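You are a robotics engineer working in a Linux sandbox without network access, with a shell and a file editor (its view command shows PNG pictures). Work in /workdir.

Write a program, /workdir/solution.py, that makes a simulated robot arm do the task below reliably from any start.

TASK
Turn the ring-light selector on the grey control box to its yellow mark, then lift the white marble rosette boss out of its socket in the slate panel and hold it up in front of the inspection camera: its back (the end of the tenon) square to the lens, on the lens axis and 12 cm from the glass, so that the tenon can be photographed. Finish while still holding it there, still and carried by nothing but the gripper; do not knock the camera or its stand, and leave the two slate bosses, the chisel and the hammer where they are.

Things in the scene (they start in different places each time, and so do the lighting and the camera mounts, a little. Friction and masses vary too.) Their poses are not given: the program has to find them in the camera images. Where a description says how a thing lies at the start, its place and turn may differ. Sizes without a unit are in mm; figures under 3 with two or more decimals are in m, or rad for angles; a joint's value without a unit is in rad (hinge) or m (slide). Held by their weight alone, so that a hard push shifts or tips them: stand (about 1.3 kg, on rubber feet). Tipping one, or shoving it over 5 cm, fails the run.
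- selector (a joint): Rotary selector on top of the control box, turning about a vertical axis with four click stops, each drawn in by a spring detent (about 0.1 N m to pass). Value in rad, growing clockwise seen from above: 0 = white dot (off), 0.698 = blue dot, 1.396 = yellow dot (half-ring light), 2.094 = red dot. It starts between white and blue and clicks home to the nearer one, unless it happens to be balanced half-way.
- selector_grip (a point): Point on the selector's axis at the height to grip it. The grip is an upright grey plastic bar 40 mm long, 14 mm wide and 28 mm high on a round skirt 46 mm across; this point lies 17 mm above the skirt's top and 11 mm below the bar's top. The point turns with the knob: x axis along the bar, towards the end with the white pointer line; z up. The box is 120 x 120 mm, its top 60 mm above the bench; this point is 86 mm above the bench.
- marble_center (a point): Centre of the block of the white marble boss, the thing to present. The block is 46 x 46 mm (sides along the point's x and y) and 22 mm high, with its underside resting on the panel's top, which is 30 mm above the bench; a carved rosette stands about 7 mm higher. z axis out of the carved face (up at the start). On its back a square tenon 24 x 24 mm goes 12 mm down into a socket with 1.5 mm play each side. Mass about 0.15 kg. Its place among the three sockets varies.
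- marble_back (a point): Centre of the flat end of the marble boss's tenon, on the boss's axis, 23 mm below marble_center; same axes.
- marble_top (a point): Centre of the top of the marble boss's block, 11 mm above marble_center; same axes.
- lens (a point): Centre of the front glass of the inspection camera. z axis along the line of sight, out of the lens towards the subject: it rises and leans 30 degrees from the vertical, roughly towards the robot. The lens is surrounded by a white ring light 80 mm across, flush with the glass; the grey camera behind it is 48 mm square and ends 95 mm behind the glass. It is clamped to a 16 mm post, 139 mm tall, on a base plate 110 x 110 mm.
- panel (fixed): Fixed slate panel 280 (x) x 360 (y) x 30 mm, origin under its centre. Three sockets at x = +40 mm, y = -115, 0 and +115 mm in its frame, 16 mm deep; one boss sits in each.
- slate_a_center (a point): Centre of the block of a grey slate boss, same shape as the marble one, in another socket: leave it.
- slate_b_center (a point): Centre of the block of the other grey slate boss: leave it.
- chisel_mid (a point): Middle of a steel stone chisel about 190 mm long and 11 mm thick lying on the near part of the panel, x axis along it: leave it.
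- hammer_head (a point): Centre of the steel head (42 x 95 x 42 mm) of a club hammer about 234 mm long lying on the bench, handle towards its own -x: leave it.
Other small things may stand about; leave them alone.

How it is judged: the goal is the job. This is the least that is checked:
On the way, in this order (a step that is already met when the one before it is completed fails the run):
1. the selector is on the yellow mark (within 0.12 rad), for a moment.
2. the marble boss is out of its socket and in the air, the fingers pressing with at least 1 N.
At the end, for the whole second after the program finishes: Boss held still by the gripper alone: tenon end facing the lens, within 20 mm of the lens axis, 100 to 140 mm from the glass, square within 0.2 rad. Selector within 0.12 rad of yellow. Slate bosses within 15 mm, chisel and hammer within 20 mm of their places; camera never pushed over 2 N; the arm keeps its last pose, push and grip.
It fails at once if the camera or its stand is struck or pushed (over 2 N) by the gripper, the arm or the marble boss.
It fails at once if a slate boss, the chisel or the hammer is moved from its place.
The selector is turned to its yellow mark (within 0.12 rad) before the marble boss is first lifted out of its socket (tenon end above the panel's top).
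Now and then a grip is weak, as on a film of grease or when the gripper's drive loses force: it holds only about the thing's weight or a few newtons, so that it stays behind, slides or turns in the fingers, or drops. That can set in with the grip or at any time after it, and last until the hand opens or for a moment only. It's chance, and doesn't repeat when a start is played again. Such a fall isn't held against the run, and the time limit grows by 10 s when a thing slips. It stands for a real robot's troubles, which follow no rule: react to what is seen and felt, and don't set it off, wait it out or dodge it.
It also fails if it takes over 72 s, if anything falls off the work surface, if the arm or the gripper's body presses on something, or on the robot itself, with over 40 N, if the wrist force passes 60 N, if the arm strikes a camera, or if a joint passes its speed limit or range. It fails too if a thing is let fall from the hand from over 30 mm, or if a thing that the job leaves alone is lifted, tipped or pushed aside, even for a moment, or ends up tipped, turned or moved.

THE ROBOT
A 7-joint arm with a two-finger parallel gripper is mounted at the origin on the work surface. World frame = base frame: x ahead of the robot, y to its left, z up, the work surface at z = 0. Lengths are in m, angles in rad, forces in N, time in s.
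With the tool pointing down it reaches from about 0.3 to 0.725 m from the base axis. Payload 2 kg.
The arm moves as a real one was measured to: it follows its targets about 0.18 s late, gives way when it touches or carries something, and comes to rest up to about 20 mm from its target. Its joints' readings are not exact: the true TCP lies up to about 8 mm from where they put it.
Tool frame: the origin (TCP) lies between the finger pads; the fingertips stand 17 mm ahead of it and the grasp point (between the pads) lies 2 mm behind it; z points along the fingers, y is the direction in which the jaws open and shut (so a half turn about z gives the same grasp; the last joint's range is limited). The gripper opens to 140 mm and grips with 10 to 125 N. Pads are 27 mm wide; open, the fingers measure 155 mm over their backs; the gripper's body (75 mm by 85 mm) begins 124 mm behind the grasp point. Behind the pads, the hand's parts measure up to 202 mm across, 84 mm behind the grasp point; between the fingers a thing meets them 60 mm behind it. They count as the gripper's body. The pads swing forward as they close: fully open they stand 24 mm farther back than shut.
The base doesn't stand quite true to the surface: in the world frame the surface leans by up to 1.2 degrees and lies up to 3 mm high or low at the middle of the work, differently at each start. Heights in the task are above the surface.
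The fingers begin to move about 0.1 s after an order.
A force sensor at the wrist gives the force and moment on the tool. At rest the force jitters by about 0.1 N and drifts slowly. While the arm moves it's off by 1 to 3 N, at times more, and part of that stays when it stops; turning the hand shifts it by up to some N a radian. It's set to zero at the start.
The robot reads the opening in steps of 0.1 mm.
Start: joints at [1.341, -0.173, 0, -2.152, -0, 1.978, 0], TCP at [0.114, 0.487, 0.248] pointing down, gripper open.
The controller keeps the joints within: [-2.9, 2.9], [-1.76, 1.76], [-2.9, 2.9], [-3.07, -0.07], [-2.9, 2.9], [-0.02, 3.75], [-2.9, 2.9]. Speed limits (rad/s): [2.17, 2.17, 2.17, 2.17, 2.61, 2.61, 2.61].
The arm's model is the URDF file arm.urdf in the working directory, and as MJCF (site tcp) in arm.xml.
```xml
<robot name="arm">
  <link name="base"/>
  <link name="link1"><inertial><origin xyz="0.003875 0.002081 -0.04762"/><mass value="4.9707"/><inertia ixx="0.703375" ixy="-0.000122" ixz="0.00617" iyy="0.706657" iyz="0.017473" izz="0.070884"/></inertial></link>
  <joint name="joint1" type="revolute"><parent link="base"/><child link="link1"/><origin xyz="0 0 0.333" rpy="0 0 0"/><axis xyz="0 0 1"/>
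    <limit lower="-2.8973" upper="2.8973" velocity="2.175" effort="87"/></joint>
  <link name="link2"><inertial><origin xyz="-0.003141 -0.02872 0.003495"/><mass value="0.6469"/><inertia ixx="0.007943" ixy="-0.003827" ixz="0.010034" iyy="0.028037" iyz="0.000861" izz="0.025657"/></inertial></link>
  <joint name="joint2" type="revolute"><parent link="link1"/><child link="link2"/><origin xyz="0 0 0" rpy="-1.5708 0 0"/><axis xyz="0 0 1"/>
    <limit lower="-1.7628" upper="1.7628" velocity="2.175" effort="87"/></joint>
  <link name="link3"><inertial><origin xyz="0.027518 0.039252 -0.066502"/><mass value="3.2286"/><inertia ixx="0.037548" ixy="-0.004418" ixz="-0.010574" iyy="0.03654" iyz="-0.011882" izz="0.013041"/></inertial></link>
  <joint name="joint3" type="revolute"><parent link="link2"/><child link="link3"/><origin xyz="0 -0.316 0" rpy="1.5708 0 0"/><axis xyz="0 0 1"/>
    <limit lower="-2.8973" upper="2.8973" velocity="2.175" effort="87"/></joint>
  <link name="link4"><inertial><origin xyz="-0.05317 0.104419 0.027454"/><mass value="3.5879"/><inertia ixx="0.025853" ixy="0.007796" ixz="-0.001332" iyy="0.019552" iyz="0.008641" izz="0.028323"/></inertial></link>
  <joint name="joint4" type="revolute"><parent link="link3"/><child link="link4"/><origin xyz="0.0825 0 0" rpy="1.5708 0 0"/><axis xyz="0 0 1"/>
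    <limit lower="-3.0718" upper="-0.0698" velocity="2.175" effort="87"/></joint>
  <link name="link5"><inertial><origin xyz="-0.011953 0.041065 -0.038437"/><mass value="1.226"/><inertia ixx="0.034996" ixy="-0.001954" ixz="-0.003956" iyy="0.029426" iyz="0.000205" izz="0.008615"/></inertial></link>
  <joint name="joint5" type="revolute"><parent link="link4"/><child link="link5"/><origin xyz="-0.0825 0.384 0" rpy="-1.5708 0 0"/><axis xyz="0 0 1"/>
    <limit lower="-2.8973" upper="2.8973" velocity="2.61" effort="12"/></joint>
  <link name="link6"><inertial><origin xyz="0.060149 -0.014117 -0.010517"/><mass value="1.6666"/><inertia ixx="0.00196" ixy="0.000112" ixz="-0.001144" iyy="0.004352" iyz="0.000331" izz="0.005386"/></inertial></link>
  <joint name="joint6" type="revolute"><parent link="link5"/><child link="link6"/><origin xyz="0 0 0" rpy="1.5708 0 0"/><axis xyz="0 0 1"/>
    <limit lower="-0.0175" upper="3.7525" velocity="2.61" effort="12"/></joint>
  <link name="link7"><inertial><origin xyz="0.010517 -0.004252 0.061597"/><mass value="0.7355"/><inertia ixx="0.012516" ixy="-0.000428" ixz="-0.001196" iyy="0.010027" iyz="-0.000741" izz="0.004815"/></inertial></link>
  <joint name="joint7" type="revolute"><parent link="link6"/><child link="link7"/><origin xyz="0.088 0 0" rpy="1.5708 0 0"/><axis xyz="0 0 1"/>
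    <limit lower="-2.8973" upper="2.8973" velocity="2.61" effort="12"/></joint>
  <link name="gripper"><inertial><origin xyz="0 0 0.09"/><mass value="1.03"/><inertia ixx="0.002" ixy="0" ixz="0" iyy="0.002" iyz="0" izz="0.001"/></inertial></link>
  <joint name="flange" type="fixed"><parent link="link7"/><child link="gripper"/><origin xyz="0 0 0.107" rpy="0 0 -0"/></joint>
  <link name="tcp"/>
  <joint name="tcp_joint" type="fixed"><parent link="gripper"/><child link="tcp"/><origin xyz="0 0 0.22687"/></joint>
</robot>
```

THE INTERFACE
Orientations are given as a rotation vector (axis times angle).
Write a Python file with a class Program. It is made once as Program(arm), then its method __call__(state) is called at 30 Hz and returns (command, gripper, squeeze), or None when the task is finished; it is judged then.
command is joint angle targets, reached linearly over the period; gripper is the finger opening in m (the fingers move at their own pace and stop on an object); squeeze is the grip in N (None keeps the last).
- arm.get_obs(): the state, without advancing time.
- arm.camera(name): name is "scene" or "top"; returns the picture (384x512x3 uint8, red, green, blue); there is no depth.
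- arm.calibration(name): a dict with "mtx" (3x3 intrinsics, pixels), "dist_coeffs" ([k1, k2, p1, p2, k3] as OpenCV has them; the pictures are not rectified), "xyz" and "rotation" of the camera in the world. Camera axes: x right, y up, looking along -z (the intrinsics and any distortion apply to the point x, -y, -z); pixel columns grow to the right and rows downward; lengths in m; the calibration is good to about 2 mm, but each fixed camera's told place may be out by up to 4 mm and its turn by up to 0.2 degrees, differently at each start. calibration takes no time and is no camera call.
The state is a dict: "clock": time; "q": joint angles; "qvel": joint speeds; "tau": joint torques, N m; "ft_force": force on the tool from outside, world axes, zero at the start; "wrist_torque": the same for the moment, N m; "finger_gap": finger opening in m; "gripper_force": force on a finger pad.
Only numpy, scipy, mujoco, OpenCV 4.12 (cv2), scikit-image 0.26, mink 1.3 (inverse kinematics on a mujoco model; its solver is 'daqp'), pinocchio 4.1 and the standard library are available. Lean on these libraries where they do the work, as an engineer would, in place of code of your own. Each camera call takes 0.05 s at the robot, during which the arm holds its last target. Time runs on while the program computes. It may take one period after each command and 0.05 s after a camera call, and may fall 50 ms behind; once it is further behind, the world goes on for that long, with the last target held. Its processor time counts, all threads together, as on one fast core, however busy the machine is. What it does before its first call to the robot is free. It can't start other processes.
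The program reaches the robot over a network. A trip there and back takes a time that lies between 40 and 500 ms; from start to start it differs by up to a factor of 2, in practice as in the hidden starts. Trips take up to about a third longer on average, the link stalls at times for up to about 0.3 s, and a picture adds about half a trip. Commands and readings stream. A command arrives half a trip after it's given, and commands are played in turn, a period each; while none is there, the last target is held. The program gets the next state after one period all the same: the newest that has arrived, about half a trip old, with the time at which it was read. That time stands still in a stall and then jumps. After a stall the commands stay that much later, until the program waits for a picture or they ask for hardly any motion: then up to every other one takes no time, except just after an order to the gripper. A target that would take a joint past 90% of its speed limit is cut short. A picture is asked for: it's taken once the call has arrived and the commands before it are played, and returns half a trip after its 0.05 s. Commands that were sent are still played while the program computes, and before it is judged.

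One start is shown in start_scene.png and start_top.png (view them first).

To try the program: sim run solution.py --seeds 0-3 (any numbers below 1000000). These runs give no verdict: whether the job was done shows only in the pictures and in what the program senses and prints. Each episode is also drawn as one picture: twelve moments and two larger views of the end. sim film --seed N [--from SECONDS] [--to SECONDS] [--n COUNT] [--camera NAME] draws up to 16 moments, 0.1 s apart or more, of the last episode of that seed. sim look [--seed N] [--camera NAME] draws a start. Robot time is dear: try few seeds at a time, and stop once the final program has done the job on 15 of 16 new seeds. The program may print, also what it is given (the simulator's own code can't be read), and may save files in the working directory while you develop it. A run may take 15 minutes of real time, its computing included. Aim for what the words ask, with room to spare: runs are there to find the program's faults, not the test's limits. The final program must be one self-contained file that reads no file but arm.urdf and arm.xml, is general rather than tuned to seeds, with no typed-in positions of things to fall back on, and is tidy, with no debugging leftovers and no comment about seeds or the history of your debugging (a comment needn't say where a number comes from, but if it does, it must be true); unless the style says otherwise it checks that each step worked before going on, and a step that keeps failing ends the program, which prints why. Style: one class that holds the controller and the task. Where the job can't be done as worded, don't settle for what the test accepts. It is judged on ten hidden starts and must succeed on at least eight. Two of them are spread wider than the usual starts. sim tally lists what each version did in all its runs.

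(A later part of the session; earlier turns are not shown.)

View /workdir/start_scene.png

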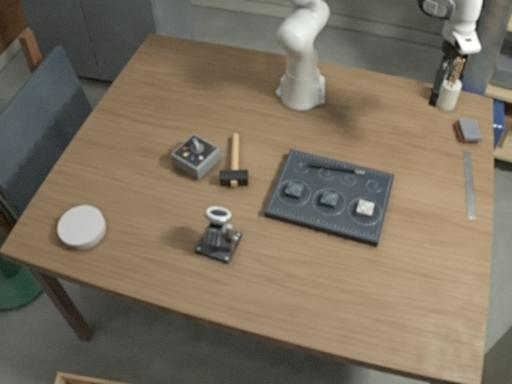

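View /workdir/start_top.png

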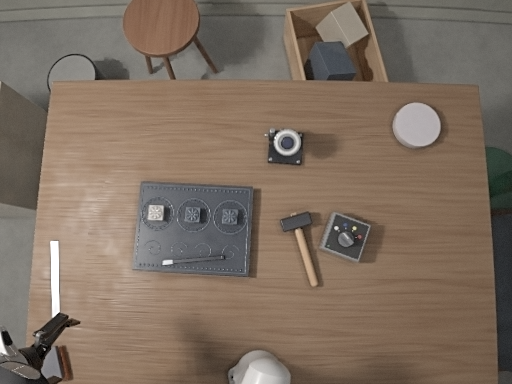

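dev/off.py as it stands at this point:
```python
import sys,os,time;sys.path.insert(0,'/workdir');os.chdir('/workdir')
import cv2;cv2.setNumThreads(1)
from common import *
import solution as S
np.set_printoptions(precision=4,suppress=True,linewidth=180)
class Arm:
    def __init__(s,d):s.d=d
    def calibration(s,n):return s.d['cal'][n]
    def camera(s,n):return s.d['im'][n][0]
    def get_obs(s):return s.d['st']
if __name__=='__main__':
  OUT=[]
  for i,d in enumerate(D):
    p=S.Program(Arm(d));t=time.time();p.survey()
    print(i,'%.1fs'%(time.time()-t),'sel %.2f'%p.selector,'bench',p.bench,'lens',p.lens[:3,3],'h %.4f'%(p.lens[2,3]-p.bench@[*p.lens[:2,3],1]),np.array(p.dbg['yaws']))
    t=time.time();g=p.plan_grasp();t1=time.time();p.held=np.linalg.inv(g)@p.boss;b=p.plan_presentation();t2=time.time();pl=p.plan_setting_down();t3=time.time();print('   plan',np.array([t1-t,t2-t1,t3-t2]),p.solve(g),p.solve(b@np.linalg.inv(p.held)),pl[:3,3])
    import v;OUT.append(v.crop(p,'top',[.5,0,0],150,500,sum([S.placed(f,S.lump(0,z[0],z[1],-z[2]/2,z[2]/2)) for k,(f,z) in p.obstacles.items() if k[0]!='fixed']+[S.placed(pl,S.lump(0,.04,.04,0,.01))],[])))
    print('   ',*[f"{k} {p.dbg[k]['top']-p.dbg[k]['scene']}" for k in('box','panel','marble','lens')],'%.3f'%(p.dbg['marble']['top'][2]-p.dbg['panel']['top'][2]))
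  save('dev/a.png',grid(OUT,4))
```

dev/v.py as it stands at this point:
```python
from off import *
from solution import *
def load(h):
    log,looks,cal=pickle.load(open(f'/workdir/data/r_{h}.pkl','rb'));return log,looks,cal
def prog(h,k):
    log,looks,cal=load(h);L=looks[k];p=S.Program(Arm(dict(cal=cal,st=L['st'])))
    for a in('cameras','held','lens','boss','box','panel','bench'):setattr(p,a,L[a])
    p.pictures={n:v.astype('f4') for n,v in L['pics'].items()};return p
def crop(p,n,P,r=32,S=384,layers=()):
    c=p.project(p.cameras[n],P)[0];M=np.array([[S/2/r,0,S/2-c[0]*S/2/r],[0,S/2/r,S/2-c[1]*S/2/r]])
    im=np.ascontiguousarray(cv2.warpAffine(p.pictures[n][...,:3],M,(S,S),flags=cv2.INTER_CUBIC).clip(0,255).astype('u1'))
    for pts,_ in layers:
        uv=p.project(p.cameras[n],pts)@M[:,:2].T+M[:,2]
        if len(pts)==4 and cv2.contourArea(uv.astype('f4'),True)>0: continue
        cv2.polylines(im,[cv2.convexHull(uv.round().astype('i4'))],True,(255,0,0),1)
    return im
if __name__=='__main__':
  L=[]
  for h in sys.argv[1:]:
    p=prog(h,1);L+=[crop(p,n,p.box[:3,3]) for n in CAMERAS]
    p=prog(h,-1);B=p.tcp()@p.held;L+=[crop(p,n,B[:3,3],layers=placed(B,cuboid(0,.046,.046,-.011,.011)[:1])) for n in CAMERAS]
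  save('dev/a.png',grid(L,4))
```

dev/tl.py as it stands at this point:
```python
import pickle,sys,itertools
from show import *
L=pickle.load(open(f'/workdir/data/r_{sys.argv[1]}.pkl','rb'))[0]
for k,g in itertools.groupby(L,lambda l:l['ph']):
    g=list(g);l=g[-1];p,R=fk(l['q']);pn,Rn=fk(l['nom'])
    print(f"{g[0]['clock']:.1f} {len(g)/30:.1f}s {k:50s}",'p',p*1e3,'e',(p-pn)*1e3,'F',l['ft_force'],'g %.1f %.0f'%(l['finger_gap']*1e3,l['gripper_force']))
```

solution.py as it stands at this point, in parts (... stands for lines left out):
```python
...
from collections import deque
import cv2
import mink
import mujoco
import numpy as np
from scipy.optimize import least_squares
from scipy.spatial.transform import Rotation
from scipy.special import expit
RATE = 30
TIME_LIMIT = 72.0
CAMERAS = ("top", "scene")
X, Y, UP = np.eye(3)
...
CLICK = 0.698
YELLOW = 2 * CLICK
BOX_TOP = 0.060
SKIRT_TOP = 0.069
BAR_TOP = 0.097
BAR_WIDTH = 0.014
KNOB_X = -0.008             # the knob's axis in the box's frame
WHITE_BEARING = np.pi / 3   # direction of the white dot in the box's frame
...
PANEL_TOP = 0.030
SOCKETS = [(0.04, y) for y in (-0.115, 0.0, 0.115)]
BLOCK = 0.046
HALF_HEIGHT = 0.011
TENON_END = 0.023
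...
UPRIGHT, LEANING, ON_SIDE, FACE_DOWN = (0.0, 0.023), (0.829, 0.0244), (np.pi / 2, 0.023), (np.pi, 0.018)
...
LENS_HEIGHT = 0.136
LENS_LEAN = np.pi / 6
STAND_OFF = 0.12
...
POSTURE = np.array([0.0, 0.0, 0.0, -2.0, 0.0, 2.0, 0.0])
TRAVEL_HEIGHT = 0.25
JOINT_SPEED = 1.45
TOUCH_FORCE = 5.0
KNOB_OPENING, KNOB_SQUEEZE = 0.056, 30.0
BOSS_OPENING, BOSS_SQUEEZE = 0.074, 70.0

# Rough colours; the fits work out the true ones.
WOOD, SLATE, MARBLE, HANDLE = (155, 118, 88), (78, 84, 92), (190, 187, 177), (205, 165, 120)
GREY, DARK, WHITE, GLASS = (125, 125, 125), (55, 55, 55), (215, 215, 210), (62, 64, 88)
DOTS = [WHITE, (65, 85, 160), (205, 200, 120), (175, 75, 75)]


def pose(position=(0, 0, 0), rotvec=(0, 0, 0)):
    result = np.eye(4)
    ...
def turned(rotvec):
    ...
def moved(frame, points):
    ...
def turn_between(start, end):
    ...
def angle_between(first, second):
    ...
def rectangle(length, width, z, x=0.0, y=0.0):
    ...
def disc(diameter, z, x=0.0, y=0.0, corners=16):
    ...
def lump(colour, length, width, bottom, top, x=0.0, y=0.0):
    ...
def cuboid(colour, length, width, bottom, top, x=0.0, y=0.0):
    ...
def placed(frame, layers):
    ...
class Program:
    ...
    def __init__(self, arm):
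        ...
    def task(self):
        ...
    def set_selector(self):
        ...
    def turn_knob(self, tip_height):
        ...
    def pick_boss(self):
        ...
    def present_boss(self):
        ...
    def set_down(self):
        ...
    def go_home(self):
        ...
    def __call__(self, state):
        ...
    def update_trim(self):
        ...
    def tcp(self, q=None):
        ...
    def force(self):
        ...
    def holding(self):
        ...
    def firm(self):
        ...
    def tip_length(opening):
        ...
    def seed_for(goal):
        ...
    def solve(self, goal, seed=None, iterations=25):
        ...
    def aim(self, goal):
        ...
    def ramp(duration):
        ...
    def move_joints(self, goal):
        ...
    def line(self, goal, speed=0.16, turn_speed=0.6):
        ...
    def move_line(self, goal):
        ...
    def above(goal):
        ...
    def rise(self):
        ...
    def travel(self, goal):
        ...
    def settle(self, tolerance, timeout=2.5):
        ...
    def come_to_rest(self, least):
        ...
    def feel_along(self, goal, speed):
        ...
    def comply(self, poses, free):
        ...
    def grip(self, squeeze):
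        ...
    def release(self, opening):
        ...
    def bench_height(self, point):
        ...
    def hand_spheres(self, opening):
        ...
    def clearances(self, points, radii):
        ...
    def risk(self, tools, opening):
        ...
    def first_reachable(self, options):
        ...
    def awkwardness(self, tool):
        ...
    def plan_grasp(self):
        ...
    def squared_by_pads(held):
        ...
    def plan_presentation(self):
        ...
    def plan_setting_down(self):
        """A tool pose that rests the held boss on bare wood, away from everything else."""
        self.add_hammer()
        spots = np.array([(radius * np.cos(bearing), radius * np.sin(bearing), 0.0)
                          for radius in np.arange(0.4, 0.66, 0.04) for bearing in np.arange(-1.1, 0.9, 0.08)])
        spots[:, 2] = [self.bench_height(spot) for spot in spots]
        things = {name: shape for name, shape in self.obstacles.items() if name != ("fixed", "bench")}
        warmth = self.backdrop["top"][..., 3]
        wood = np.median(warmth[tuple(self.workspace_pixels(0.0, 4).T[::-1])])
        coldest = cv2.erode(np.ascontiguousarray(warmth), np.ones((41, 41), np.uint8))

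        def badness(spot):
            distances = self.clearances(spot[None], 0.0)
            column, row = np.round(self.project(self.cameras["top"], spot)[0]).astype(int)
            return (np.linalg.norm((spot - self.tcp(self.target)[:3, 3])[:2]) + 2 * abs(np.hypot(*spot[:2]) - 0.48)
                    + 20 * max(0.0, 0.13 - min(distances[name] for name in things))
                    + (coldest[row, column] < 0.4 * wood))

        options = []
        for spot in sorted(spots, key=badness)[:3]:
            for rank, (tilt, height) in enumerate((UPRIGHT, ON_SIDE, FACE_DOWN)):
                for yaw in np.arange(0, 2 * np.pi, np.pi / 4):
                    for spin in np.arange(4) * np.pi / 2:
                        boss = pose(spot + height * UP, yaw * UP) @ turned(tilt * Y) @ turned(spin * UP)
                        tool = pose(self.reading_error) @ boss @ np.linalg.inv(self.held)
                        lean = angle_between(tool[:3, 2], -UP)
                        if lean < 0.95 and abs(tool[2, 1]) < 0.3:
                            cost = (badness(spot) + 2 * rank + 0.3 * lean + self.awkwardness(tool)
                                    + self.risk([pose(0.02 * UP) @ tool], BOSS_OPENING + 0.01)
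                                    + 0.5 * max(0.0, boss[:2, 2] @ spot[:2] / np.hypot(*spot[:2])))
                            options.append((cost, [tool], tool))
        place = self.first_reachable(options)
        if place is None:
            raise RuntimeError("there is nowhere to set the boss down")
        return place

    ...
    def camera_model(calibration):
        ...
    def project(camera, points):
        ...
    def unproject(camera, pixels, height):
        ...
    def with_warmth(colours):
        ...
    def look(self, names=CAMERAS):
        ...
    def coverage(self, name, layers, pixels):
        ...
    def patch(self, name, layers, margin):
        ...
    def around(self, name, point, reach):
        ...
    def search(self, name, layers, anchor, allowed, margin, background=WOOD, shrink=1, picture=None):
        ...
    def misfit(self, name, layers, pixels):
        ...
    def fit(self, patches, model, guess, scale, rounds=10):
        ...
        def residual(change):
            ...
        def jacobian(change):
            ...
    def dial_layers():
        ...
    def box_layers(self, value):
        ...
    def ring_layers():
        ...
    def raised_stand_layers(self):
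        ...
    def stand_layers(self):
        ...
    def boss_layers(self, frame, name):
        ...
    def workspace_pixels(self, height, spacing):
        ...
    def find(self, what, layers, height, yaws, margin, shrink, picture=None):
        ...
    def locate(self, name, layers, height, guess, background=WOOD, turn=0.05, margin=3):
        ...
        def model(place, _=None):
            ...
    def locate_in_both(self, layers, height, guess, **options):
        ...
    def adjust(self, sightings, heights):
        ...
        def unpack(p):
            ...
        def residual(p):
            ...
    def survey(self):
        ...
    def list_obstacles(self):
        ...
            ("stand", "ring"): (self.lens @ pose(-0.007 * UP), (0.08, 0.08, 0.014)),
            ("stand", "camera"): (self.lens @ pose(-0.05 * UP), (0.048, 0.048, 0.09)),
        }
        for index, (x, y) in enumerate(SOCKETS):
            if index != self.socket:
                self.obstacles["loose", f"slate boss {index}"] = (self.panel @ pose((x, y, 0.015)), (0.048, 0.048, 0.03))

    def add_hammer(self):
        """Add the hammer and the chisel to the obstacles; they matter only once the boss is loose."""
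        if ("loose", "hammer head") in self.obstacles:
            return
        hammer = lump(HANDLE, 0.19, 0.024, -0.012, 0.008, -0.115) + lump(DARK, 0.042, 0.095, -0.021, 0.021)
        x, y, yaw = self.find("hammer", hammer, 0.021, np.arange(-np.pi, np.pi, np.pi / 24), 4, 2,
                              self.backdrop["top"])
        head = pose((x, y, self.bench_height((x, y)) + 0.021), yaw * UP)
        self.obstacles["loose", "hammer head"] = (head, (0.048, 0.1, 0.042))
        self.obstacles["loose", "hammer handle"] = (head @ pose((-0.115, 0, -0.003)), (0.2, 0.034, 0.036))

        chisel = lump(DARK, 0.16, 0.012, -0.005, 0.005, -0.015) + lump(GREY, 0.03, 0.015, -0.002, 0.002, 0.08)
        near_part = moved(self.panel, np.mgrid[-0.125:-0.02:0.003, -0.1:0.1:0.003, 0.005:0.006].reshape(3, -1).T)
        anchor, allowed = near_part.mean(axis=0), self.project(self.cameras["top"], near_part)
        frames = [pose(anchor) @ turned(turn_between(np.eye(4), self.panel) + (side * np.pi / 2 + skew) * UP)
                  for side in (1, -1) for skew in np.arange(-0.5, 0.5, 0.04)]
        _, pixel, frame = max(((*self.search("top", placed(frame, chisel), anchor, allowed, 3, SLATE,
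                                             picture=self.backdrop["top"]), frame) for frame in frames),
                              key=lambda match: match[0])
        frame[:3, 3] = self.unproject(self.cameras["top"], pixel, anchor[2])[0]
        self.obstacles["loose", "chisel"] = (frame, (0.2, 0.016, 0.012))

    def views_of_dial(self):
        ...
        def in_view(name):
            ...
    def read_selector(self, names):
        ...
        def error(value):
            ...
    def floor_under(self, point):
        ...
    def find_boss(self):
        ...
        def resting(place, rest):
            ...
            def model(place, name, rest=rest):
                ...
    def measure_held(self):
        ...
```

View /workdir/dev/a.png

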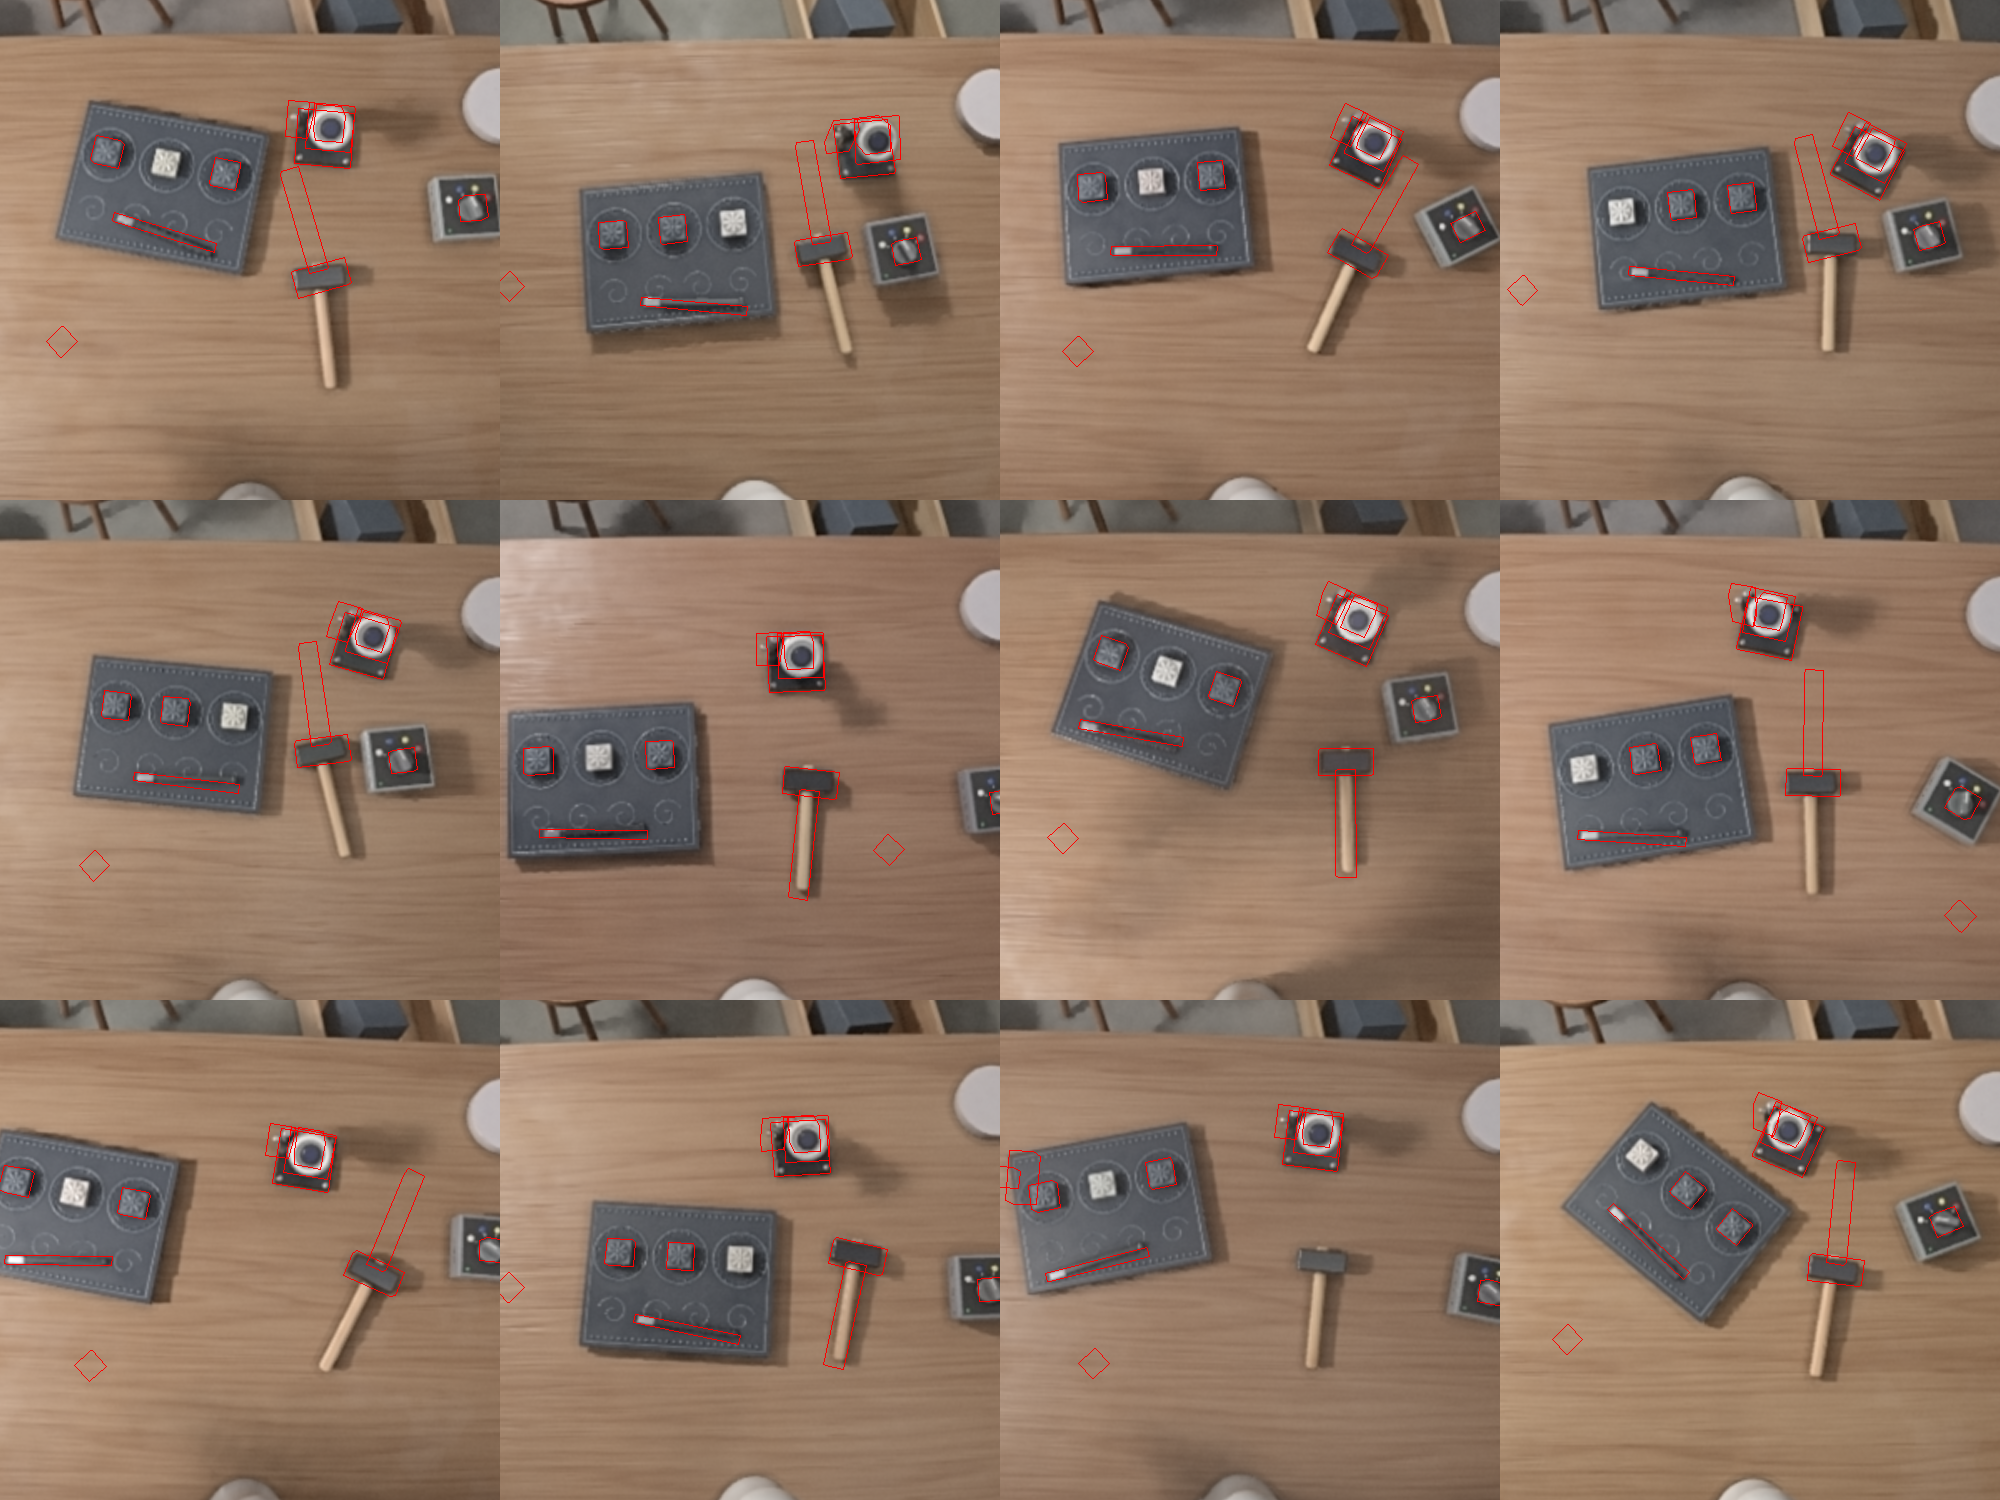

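```bash
cd /workdir; python - <<'E'
s=open('solution.py').read()
a=s.index('        hammer = lump(HANDLE');b=s.index('        self.obstacles["loose", "hammer head"] = ')
s=s[:a]+'''        picture = self.backdrop["top"]
        x, y, yaw = self.find("hammer", lump(DARK, 0.042, 0.095, -0.021, 0.021), 0.021,
                              np.arange(0, np.pi, np.pi / 24), 7, 2, picture)

        def handle_brightness(frame):
            pixels = self.project(self.cameras["top"], moved(frame, np.outer(np.linspace(-0.19, -0.04, 30), X)))
            return cv2.remap(picture[..., 0], np.float32(pixels)[None], None, cv2.INTER_LINEAR).mean()

        head = max((pose((x, y, self.bench_height((x, y)) + 0.021), (yaw + end + skew) * UP)
                    for end in (0, np.pi) for skew in np.linspace(-0.2, 0.2, 11)), key=handle_brightness)
'''+s[b:]
s=s.replace('''SLATE,
                                             picture=self.backdrop["top"]), frame) for frame in frames),
                              key=lambda match: match[0])''','''SLATE,
                                             picture=picture), frame) for frame in frames),
                              key=lambda match: match[0])''')
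s=s.replace("MARBLE, HANDLE = ","MARBLE = ").replace(", (205, 165, 120)","").replace("add_hammer","add_tools").replace("0.13 - min(","0.11 - min(")
open('solution.py','w').write(s)
E
cat > dev/inject.py <<'E'

_Logged = Program
class Program(_Logged):
    """Development only: opens the fingers for a moment while carrying, to exercise recovery."""
    _n = 0; _t = None
    def __call__(s, st):
        r = super().__call__(st)
        if r is None: return r
        if s._t is None and s._log[-1]['ph'].startswith(PHASE):
            s._n += 1
            if s._n >= DELAY: s._t = 0; print('inject', st['clock'], s.tcp()[:3, 3])
        if s._t is not None and s._t < 8:
            s._t += 1
            return r[0], 0.055, r[2]
        return r
    def find_boss(s):
        super().find_boss()
        print('found', s.boss[:3, 3], s.boss[:3, 2], [(int(c), round(r[0], 1)) for c, r, _ in sorted(s.dbg, key=lambda a: a[0])])
E
cat > dev/mk.sh <<'E'
cd /workdir; cat solution.py dev/wrap.py > dev/logged.py
(cat dev/logged.py; echo "PHASE, DELAY = '$1', ${2:-0}"; cat dev/inject.py) > dev/dropping.py
E
cd dev;export OMP_NUM_THREADS=1 OPENBLAS_NUM_THREADS=1; python off.py | grep plan | cut -c1-40; sh mk.sh present_boss/travel 30; cd ..; sim run dev/dropping.py --seeds 3-4
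```

View /workdir/dev/a.png

```text
   plan [0.0045 0.0115 1.2355] [ 0.236  
   plan [0.0041 0.012  1.2524] [ 0.0551 
   plan [0.005  0.0109 1.1828] [ 0.2681 
   plan [0.0055 0.0126 1.246 ] [ 0.343  
   plan [0.0037 0.0136 1.2166] [ 0.0579 
   plan [0.0064 0.0132 1.1634] [ 0.4217 
   plan [0.0038 0.0116 1.2923] [ 0.2441 
   plan [0.0068 0.0103 1.2821] [ 0.4621 
   plan [0.0054 0.0114 1.3414] [ 0.5031 
   plan [0.0041 0.0119 1.2141] [ 0.0418 
   plan [0.0054 0.0106 1.1594] [ 0.3857 
   plan [0.0057 0.0092 1.2928] [ 0.212  
seed 3: stopped at 72.00 s: out of time (72.0 s, 6.62 s of it while the program computed)
  peaks (forces smoothed over 0.04 s; joint_speed as a share of its limit): {'wrist_N': 11.07, 'joint_speed': 0.69}
  printed:
    id 31d475
    inject 22.35 [0.564  0.2457 0.2442]
    At 25.1 s the boss slipped out of the hand; trying again.
    found [0.1332 0.6255 0.0179] [ 0.  0. -1.] [(676075, 3.1), (676464, 0.0), (676488, 0.0), (677733, 3.1), (687912, 0.8), (689978, 0.8), (737631, 1.6), (746389, 1.6)]
    At 41.8 s the fingers got no firm grip on the boss; trying again.
    found [0.1418 0.6233 0.023 ] [-0.938  -0.3467  0.    ] [(561915, 1.6), (576456, 0.8), (576875, 0.8), (579811, 1.6), (595172, 3.1), (601872, 3.1), (625110, 0.0), (628324, 0.0)]
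    At 59.0 s the fingers got no firm grip on the boss; trying again.
    found [0.1569 0.6085 0.0244] [-0.182  -0.7144  0.6756] [(562054, 0.8), (566455, 1.6), (584735, 0.8), (596223, 1.6), (615315, 3.1), (622279, 3.1), (652023, 0.0), (669079, 0.0)]
seed 4: stopped at 72.00 s: out of time (72.0 s, 6.27 s of it while the program computed)
  peaks (forces smoothed over 0.04 s; joint_speed as a share of its limit): {'wrist_N': 9.52, 'joint_speed': 0.69}
  printed:
    id 23ab74
    inject 21.625 [0.5598 0.0301 0.2479]
    At 24.4 s the boss slipped out of the hand; trying again.
    found [0.1277 0.6249 0.0224] [ 0.  0. -1.] [(590755, 3.1), (590783, 3.1), (600443, 0.8), (609914, 0.8), (629702, 1.6), (630279, 0.0), (630290, 0.0), (630414, 1.6)]
    At 41.5 s the fingers got no firm grip on the boss; trying again.
    found [0.1376 0.6219 0.0274] [0.904  0.4276 0.    ] [(569723, 1.6), (575827, 0.8), (576571, 0.8), (582704, 1.6), (675921, 0.0), (684525, 3.1), (686011, 3.1), (695985, 0.0)]
    At 58.7 s the fingers got no firm grip on the boss; trying again.
    found [0.1382 0.6211 0.0274] [0.9087 0.4176 0.    ] [(591025, 1.6), (600912, 1.6), (603875, 0.8), (605009, 0.8), (702436, 0.0), (714468, 3.1), (714749, 3.1), (725664, 0.0)]
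seed 3 drawn, picture: /workdir/pics/film_18_3.png
seed 4 drawn, picture: /workdir/pics/film_18_4.png
2 run
```

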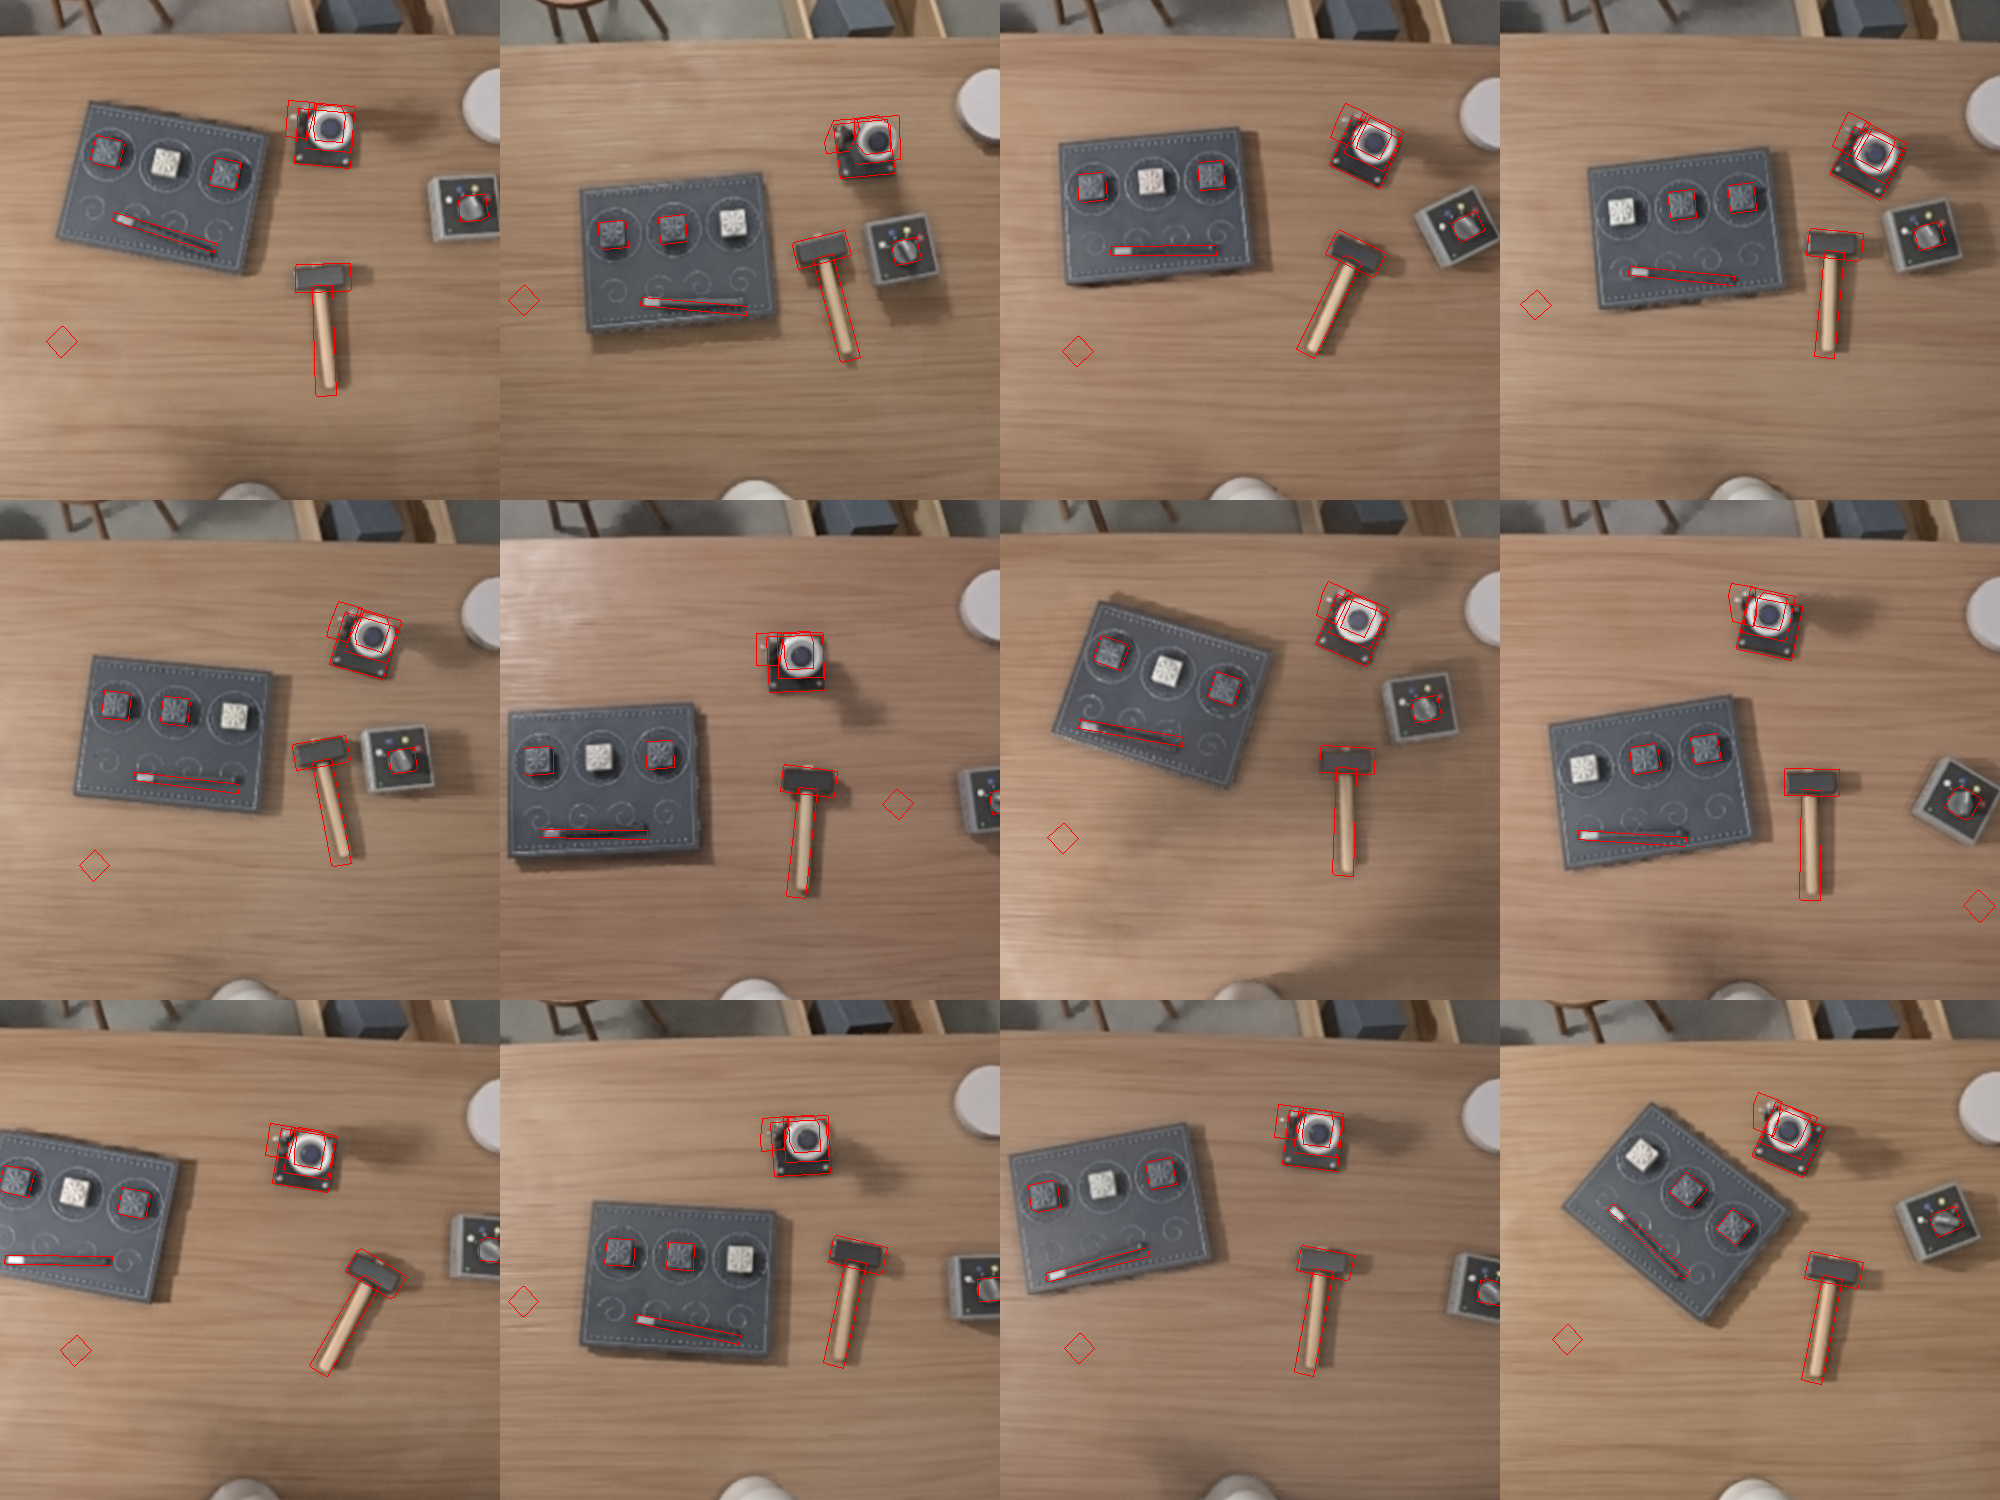

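```bash
cd /workdir/dev; python - <<'E'
from v import *
L=[]
for h in('31d475','23ab74'):
    p0=prog(h,0);p=prog(h,2)
    L+=[p.pictures['top'][...,:3],p.pictures['scene'][...,:3],np.dstack([(p.pictures['top'][...,2]-p0.pictures['top'][...,2])*1.5+128]*3)]
save('dev/a.png',grid(L,3))
E
python tl.py 31d475 | head -42
```

View /workdir/dev/a.png

```text
0.0 2.3s set_selector/turn_knob/travel/move_joints          p [ 525.4 -318.8  242.9] e [ 2.0 11.9 -7.1] F [-0.2 -2.0 -0.6] g 56.0 0
4.4 0.7s set_selector/turn_knob/move_line                   p [ 530.8 -322.5  176.1] e [  7.3   8.2  45.4] F [ 0.7 -0.4 -0.3] g 56.0 0
5.2 0.7s set_selector/turn_knob/settle                      p [ 528.8 -329.7  130.6] e [ 5.3  1.0 -0.0] F [ 0.3 -0.7 -0.6] g 56.0 0
5.9 1.3s set_selector/turn_knob/feel_along                  p [ 520.4 -328.5  104.1] e [-3.1  2.2  8.5] F [ 0.5 -0.8 -1.4] g 56.0 0
7.2 1.1s set_selector/turn_knob/settle                      p [ 521.7 -328.4   97.1] e [-1.7  2.3  1.5] F [-0.3 -1.0 -0.8] g 56.0 0
8.2 0.3s set_selector/turn_knob/grip                        p [ 522.0 -328.6   95.1] e [-1.5  2.1 -0.5] F [ 0.1 -0.7 -0.5] g 53.6 0
8.5 0.7s set_selector/turn_knob/grip/comply                 p [ 526.5 -332.4   95.9] e [ 2.9 -1.7  0.3] F [-0.5 -0.4  1.1] g 12.4 33
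9.2 1.5s set_selector/turn_knob/comply                      p [ 527.1 -334.4   95.9] e [ 3.5 -3.7  0.2] F [ 1.2 -1.7 -0.7] g 12.4 33
10.7 0.4s set_selector/turn_knob/release                     p [ 526.5 -334.5   94.6] e [ 2.9 -3.8 -1.0] F [ 0.1 -0.8 -0.9] g 49.3 0
11.2 0.9s set_selector/travel/rise/move_line                 p [ 531.8 -329.6  200.4] e [  8.3   1.1 -49.6] F [ 0.5 -1.8 -0.1] g 74.1 0
12.1 1.1s set_selector/travel/move_joints                    p [ 601.2  156.6  236.2] e [ 39.0 -90.9 -13.8] F [ 1.7  4.9 -0.4] g 74.1 0
13.2 0.7s set_selector/come_to_rest                          p [ 570.1  249.5  243.2] e [ 7.9  1.9 -6.8] F [-0.0 -1.5 -0.2] g 74.1 0
13.8 0.2s pick_boss/travel/move_joints                       p [ 567.0  246.2  248.8] e [ 4.8 -1.3 -1.2] F [ 0.1 -0.9 -0.8] g 74.1 0
14.5 1.0s pick_boss/move_line                                p [ 556.0  242.9  171.5] e [-6.3 -4.6 85.4] F [-0.6 -0.6  2.0] g 74.1 0
15.5 0.9s pick_boss/settle                                   p [ 558.1  245.7   85.8] e [-4.2 -1.8 -0.3] F [ 0.1 -1.2 -0.2] g 74.1 0
16.4 2.1s pick_boss/feel_along                               p [ 563.0  249.4   46.0] e [  0.8   1.8  20.9] F [-2.9 -1.1 10.8] g 74.1 7
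18.4 0.3s pick_boss/feel_along/move_line                     p [ 562.9  249.4   45.8] e [ 0.7  1.8 -0.3] F [-2.3 -1.3  8.2] g 74.1 4
18.7 0.4s pick_boss/feel_along/come_to_rest                  p [ 563.2  249.3   46.2] e [ 1.0  1.8  0.1] F [ 0.1 -0.8 -0.4] g 74.1 0
19.1 0.2s pick_boss/grip                                     p [ 563.4  248.9   46.2] e [ 1.1  1.4  0.1] F [ 0.0 -1.0  0.1] g 74.1 0
19.4 0.7s pick_boss/grip/comply                              p [ 565.0  247.0   50.2] e [ 2.8 -0.3  4.1] F [ 0.2 -0.8  0.8] g 42.9 72
20.1 0.7s pick_boss/comply                                   p [ 566.7  247.0   59.6] e [  4.6  -0.3 -16.5] F [-0.6 -0.6 -2.2] g 42.9 72
20.8 0.6s pick_boss/move_line                                p [ 564.5  242.2  102.1] e [  2.4  -5.1 -54.0] F [ 0.1 -0.6 -3.6] g 42.9 71
21.4 0.7s present_boss/travel/rise/move_line                 p [ 562.5  245.1  193.2] e [  0.4  -2.2 -56.8] F [ 0.2  0.0 -3.2] g 42.9 71
22.1 1.1s present_boss/travel/move_joints                    p [ 633.4 -153.9  256.0] e [ 35.8  31.0 -13.1] F [-1.7 -4.6 -0.4] g 0.0 0
23.1 0.2s present_boss/move_line                             p [ 603.9 -193.9  260.1] e [ 6.3 -9.0 -9.0] F [-1.0 -2.9 -0.3] g 0.0 0
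23.3 1.3s present_boss/settle                                p [ 598.3 -183.4  269.0] e [ 0.7  1.5 -0.2] F [ 0.1 -0.8  0.2] g 0.0 0
24.6 0.5s present_boss/come_to_rest                          p [ 597.1 -185.6  269.1] e [-0.5 -0.7 -0.1] F [ 0.1 -0.4 -0.1] g 0.0 0
25.1 1.9s go_home/move_joints                                p [ 137.2  484.1  238.5] e [23.5 -2.1 -6.1] F [-1.0 -0.2 -0.3] g 0.0 0
27.1 1.0s go_home/come_to_rest                               p [ 121.0  485.0  243.8] e [ 7.3 -1.2 -0.8] F [ 0.1 -0.5 -0.5] g 0.0 0
28.1 1.9s pick_boss/travel/move_joints                       p [  81.3  577.2  247.5] e [ 1.1  4.6 -2.5] F [-0.2 -1.3 -0.1] g 74.1 0
32.3 1.5s pick_boss/move_line                                p [  83.2  571.2   77.1] e [-27.5 -31.8  24.4] F [-1.4 -0.9  0.8] g 74.1 0
33.8 1.1s pick_boss/settle                                   p [ 107.6  600.4   51.3] e [-3.1 -2.6 -1.4] F [ 0.5 -0.8  0.2] g 74.1 0
35.0 1.8s pick_boss/feel_along                               p [ 130.8  621.0   27.9] e [-0.2 -2.3  3.1] F [ 0.3 -0.6  0.0] g 74.1 0
36.7 0.1s pick_boss/settle                                   p [ 130.6  621.4   27.9] e [-0.4 -1.9  3.1] F [-0.2 -0.8  0.2] g 74.1 0
36.8 0.2s pick_boss/grip                                     p [ 129.9  621.8   27.9] e [-1.0 -1.4  3.1] F [ 0.4 -0.6  0.2] g 71.7 0
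37.1 0.7s pick_boss/grip/comply                              p [ 129.0  622.0   27.3] e [-2.0 -1.3  2.5] F [ 0.1 -0.7  0.3] g 0.0 0
37.8 0.5s pick_boss/release                                  p [ 128.9  622.0   27.3] e [-2.0 -1.3  2.5] F [ 0.2 -0.8  0.3] g 66.2 0
38.3 0.2s pick_boss/grip                                     p [ 128.9  622.0   27.3] e [-2.0 -1.3  2.5] F [ 0.3 -0.6  0.3] g 71.7 0
38.5 0.7s pick_boss/grip/comply                              p [ 128.9  622.0   27.3] e [-2.0 -1.3  2.4] F [ 0.3 -0.8  0.4] g 0.0 0
39.2 0.5s pick_boss/release                                  p [ 128.9  622.0   27.3] e [-2.0 -1.3  2.4] F [ 0.0 -0.7  0.6] g 68.2 0
39.7 0.2s pick_boss/grip                                     p [ 128.9  622.0   27.3] e [-2.0 -1.3  2.4] F [ 0.1 -0.5  0.4] g 71.7 0
39.9 0.7s pick_boss/grip/comply                              p [ 128.9  622.0   27.3] e [-2.0 -1.3  2.4] F [-0.1 -0.9  0.4] g 0.0 0
Traceback (most recent call last):
  File "<stdin>", line 1, in <module>
  File "/workdir/dev/v.py", line 1, in <module>
    from off import *
  File "/workdir/dev/off.py", line 3, in <module>
    from common import *
ModuleNotFoundError: No module named 'common'
Exception ignored on flushing sys.stdout:
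BrokenPipeError: [Errno 32] Broken pipe
```

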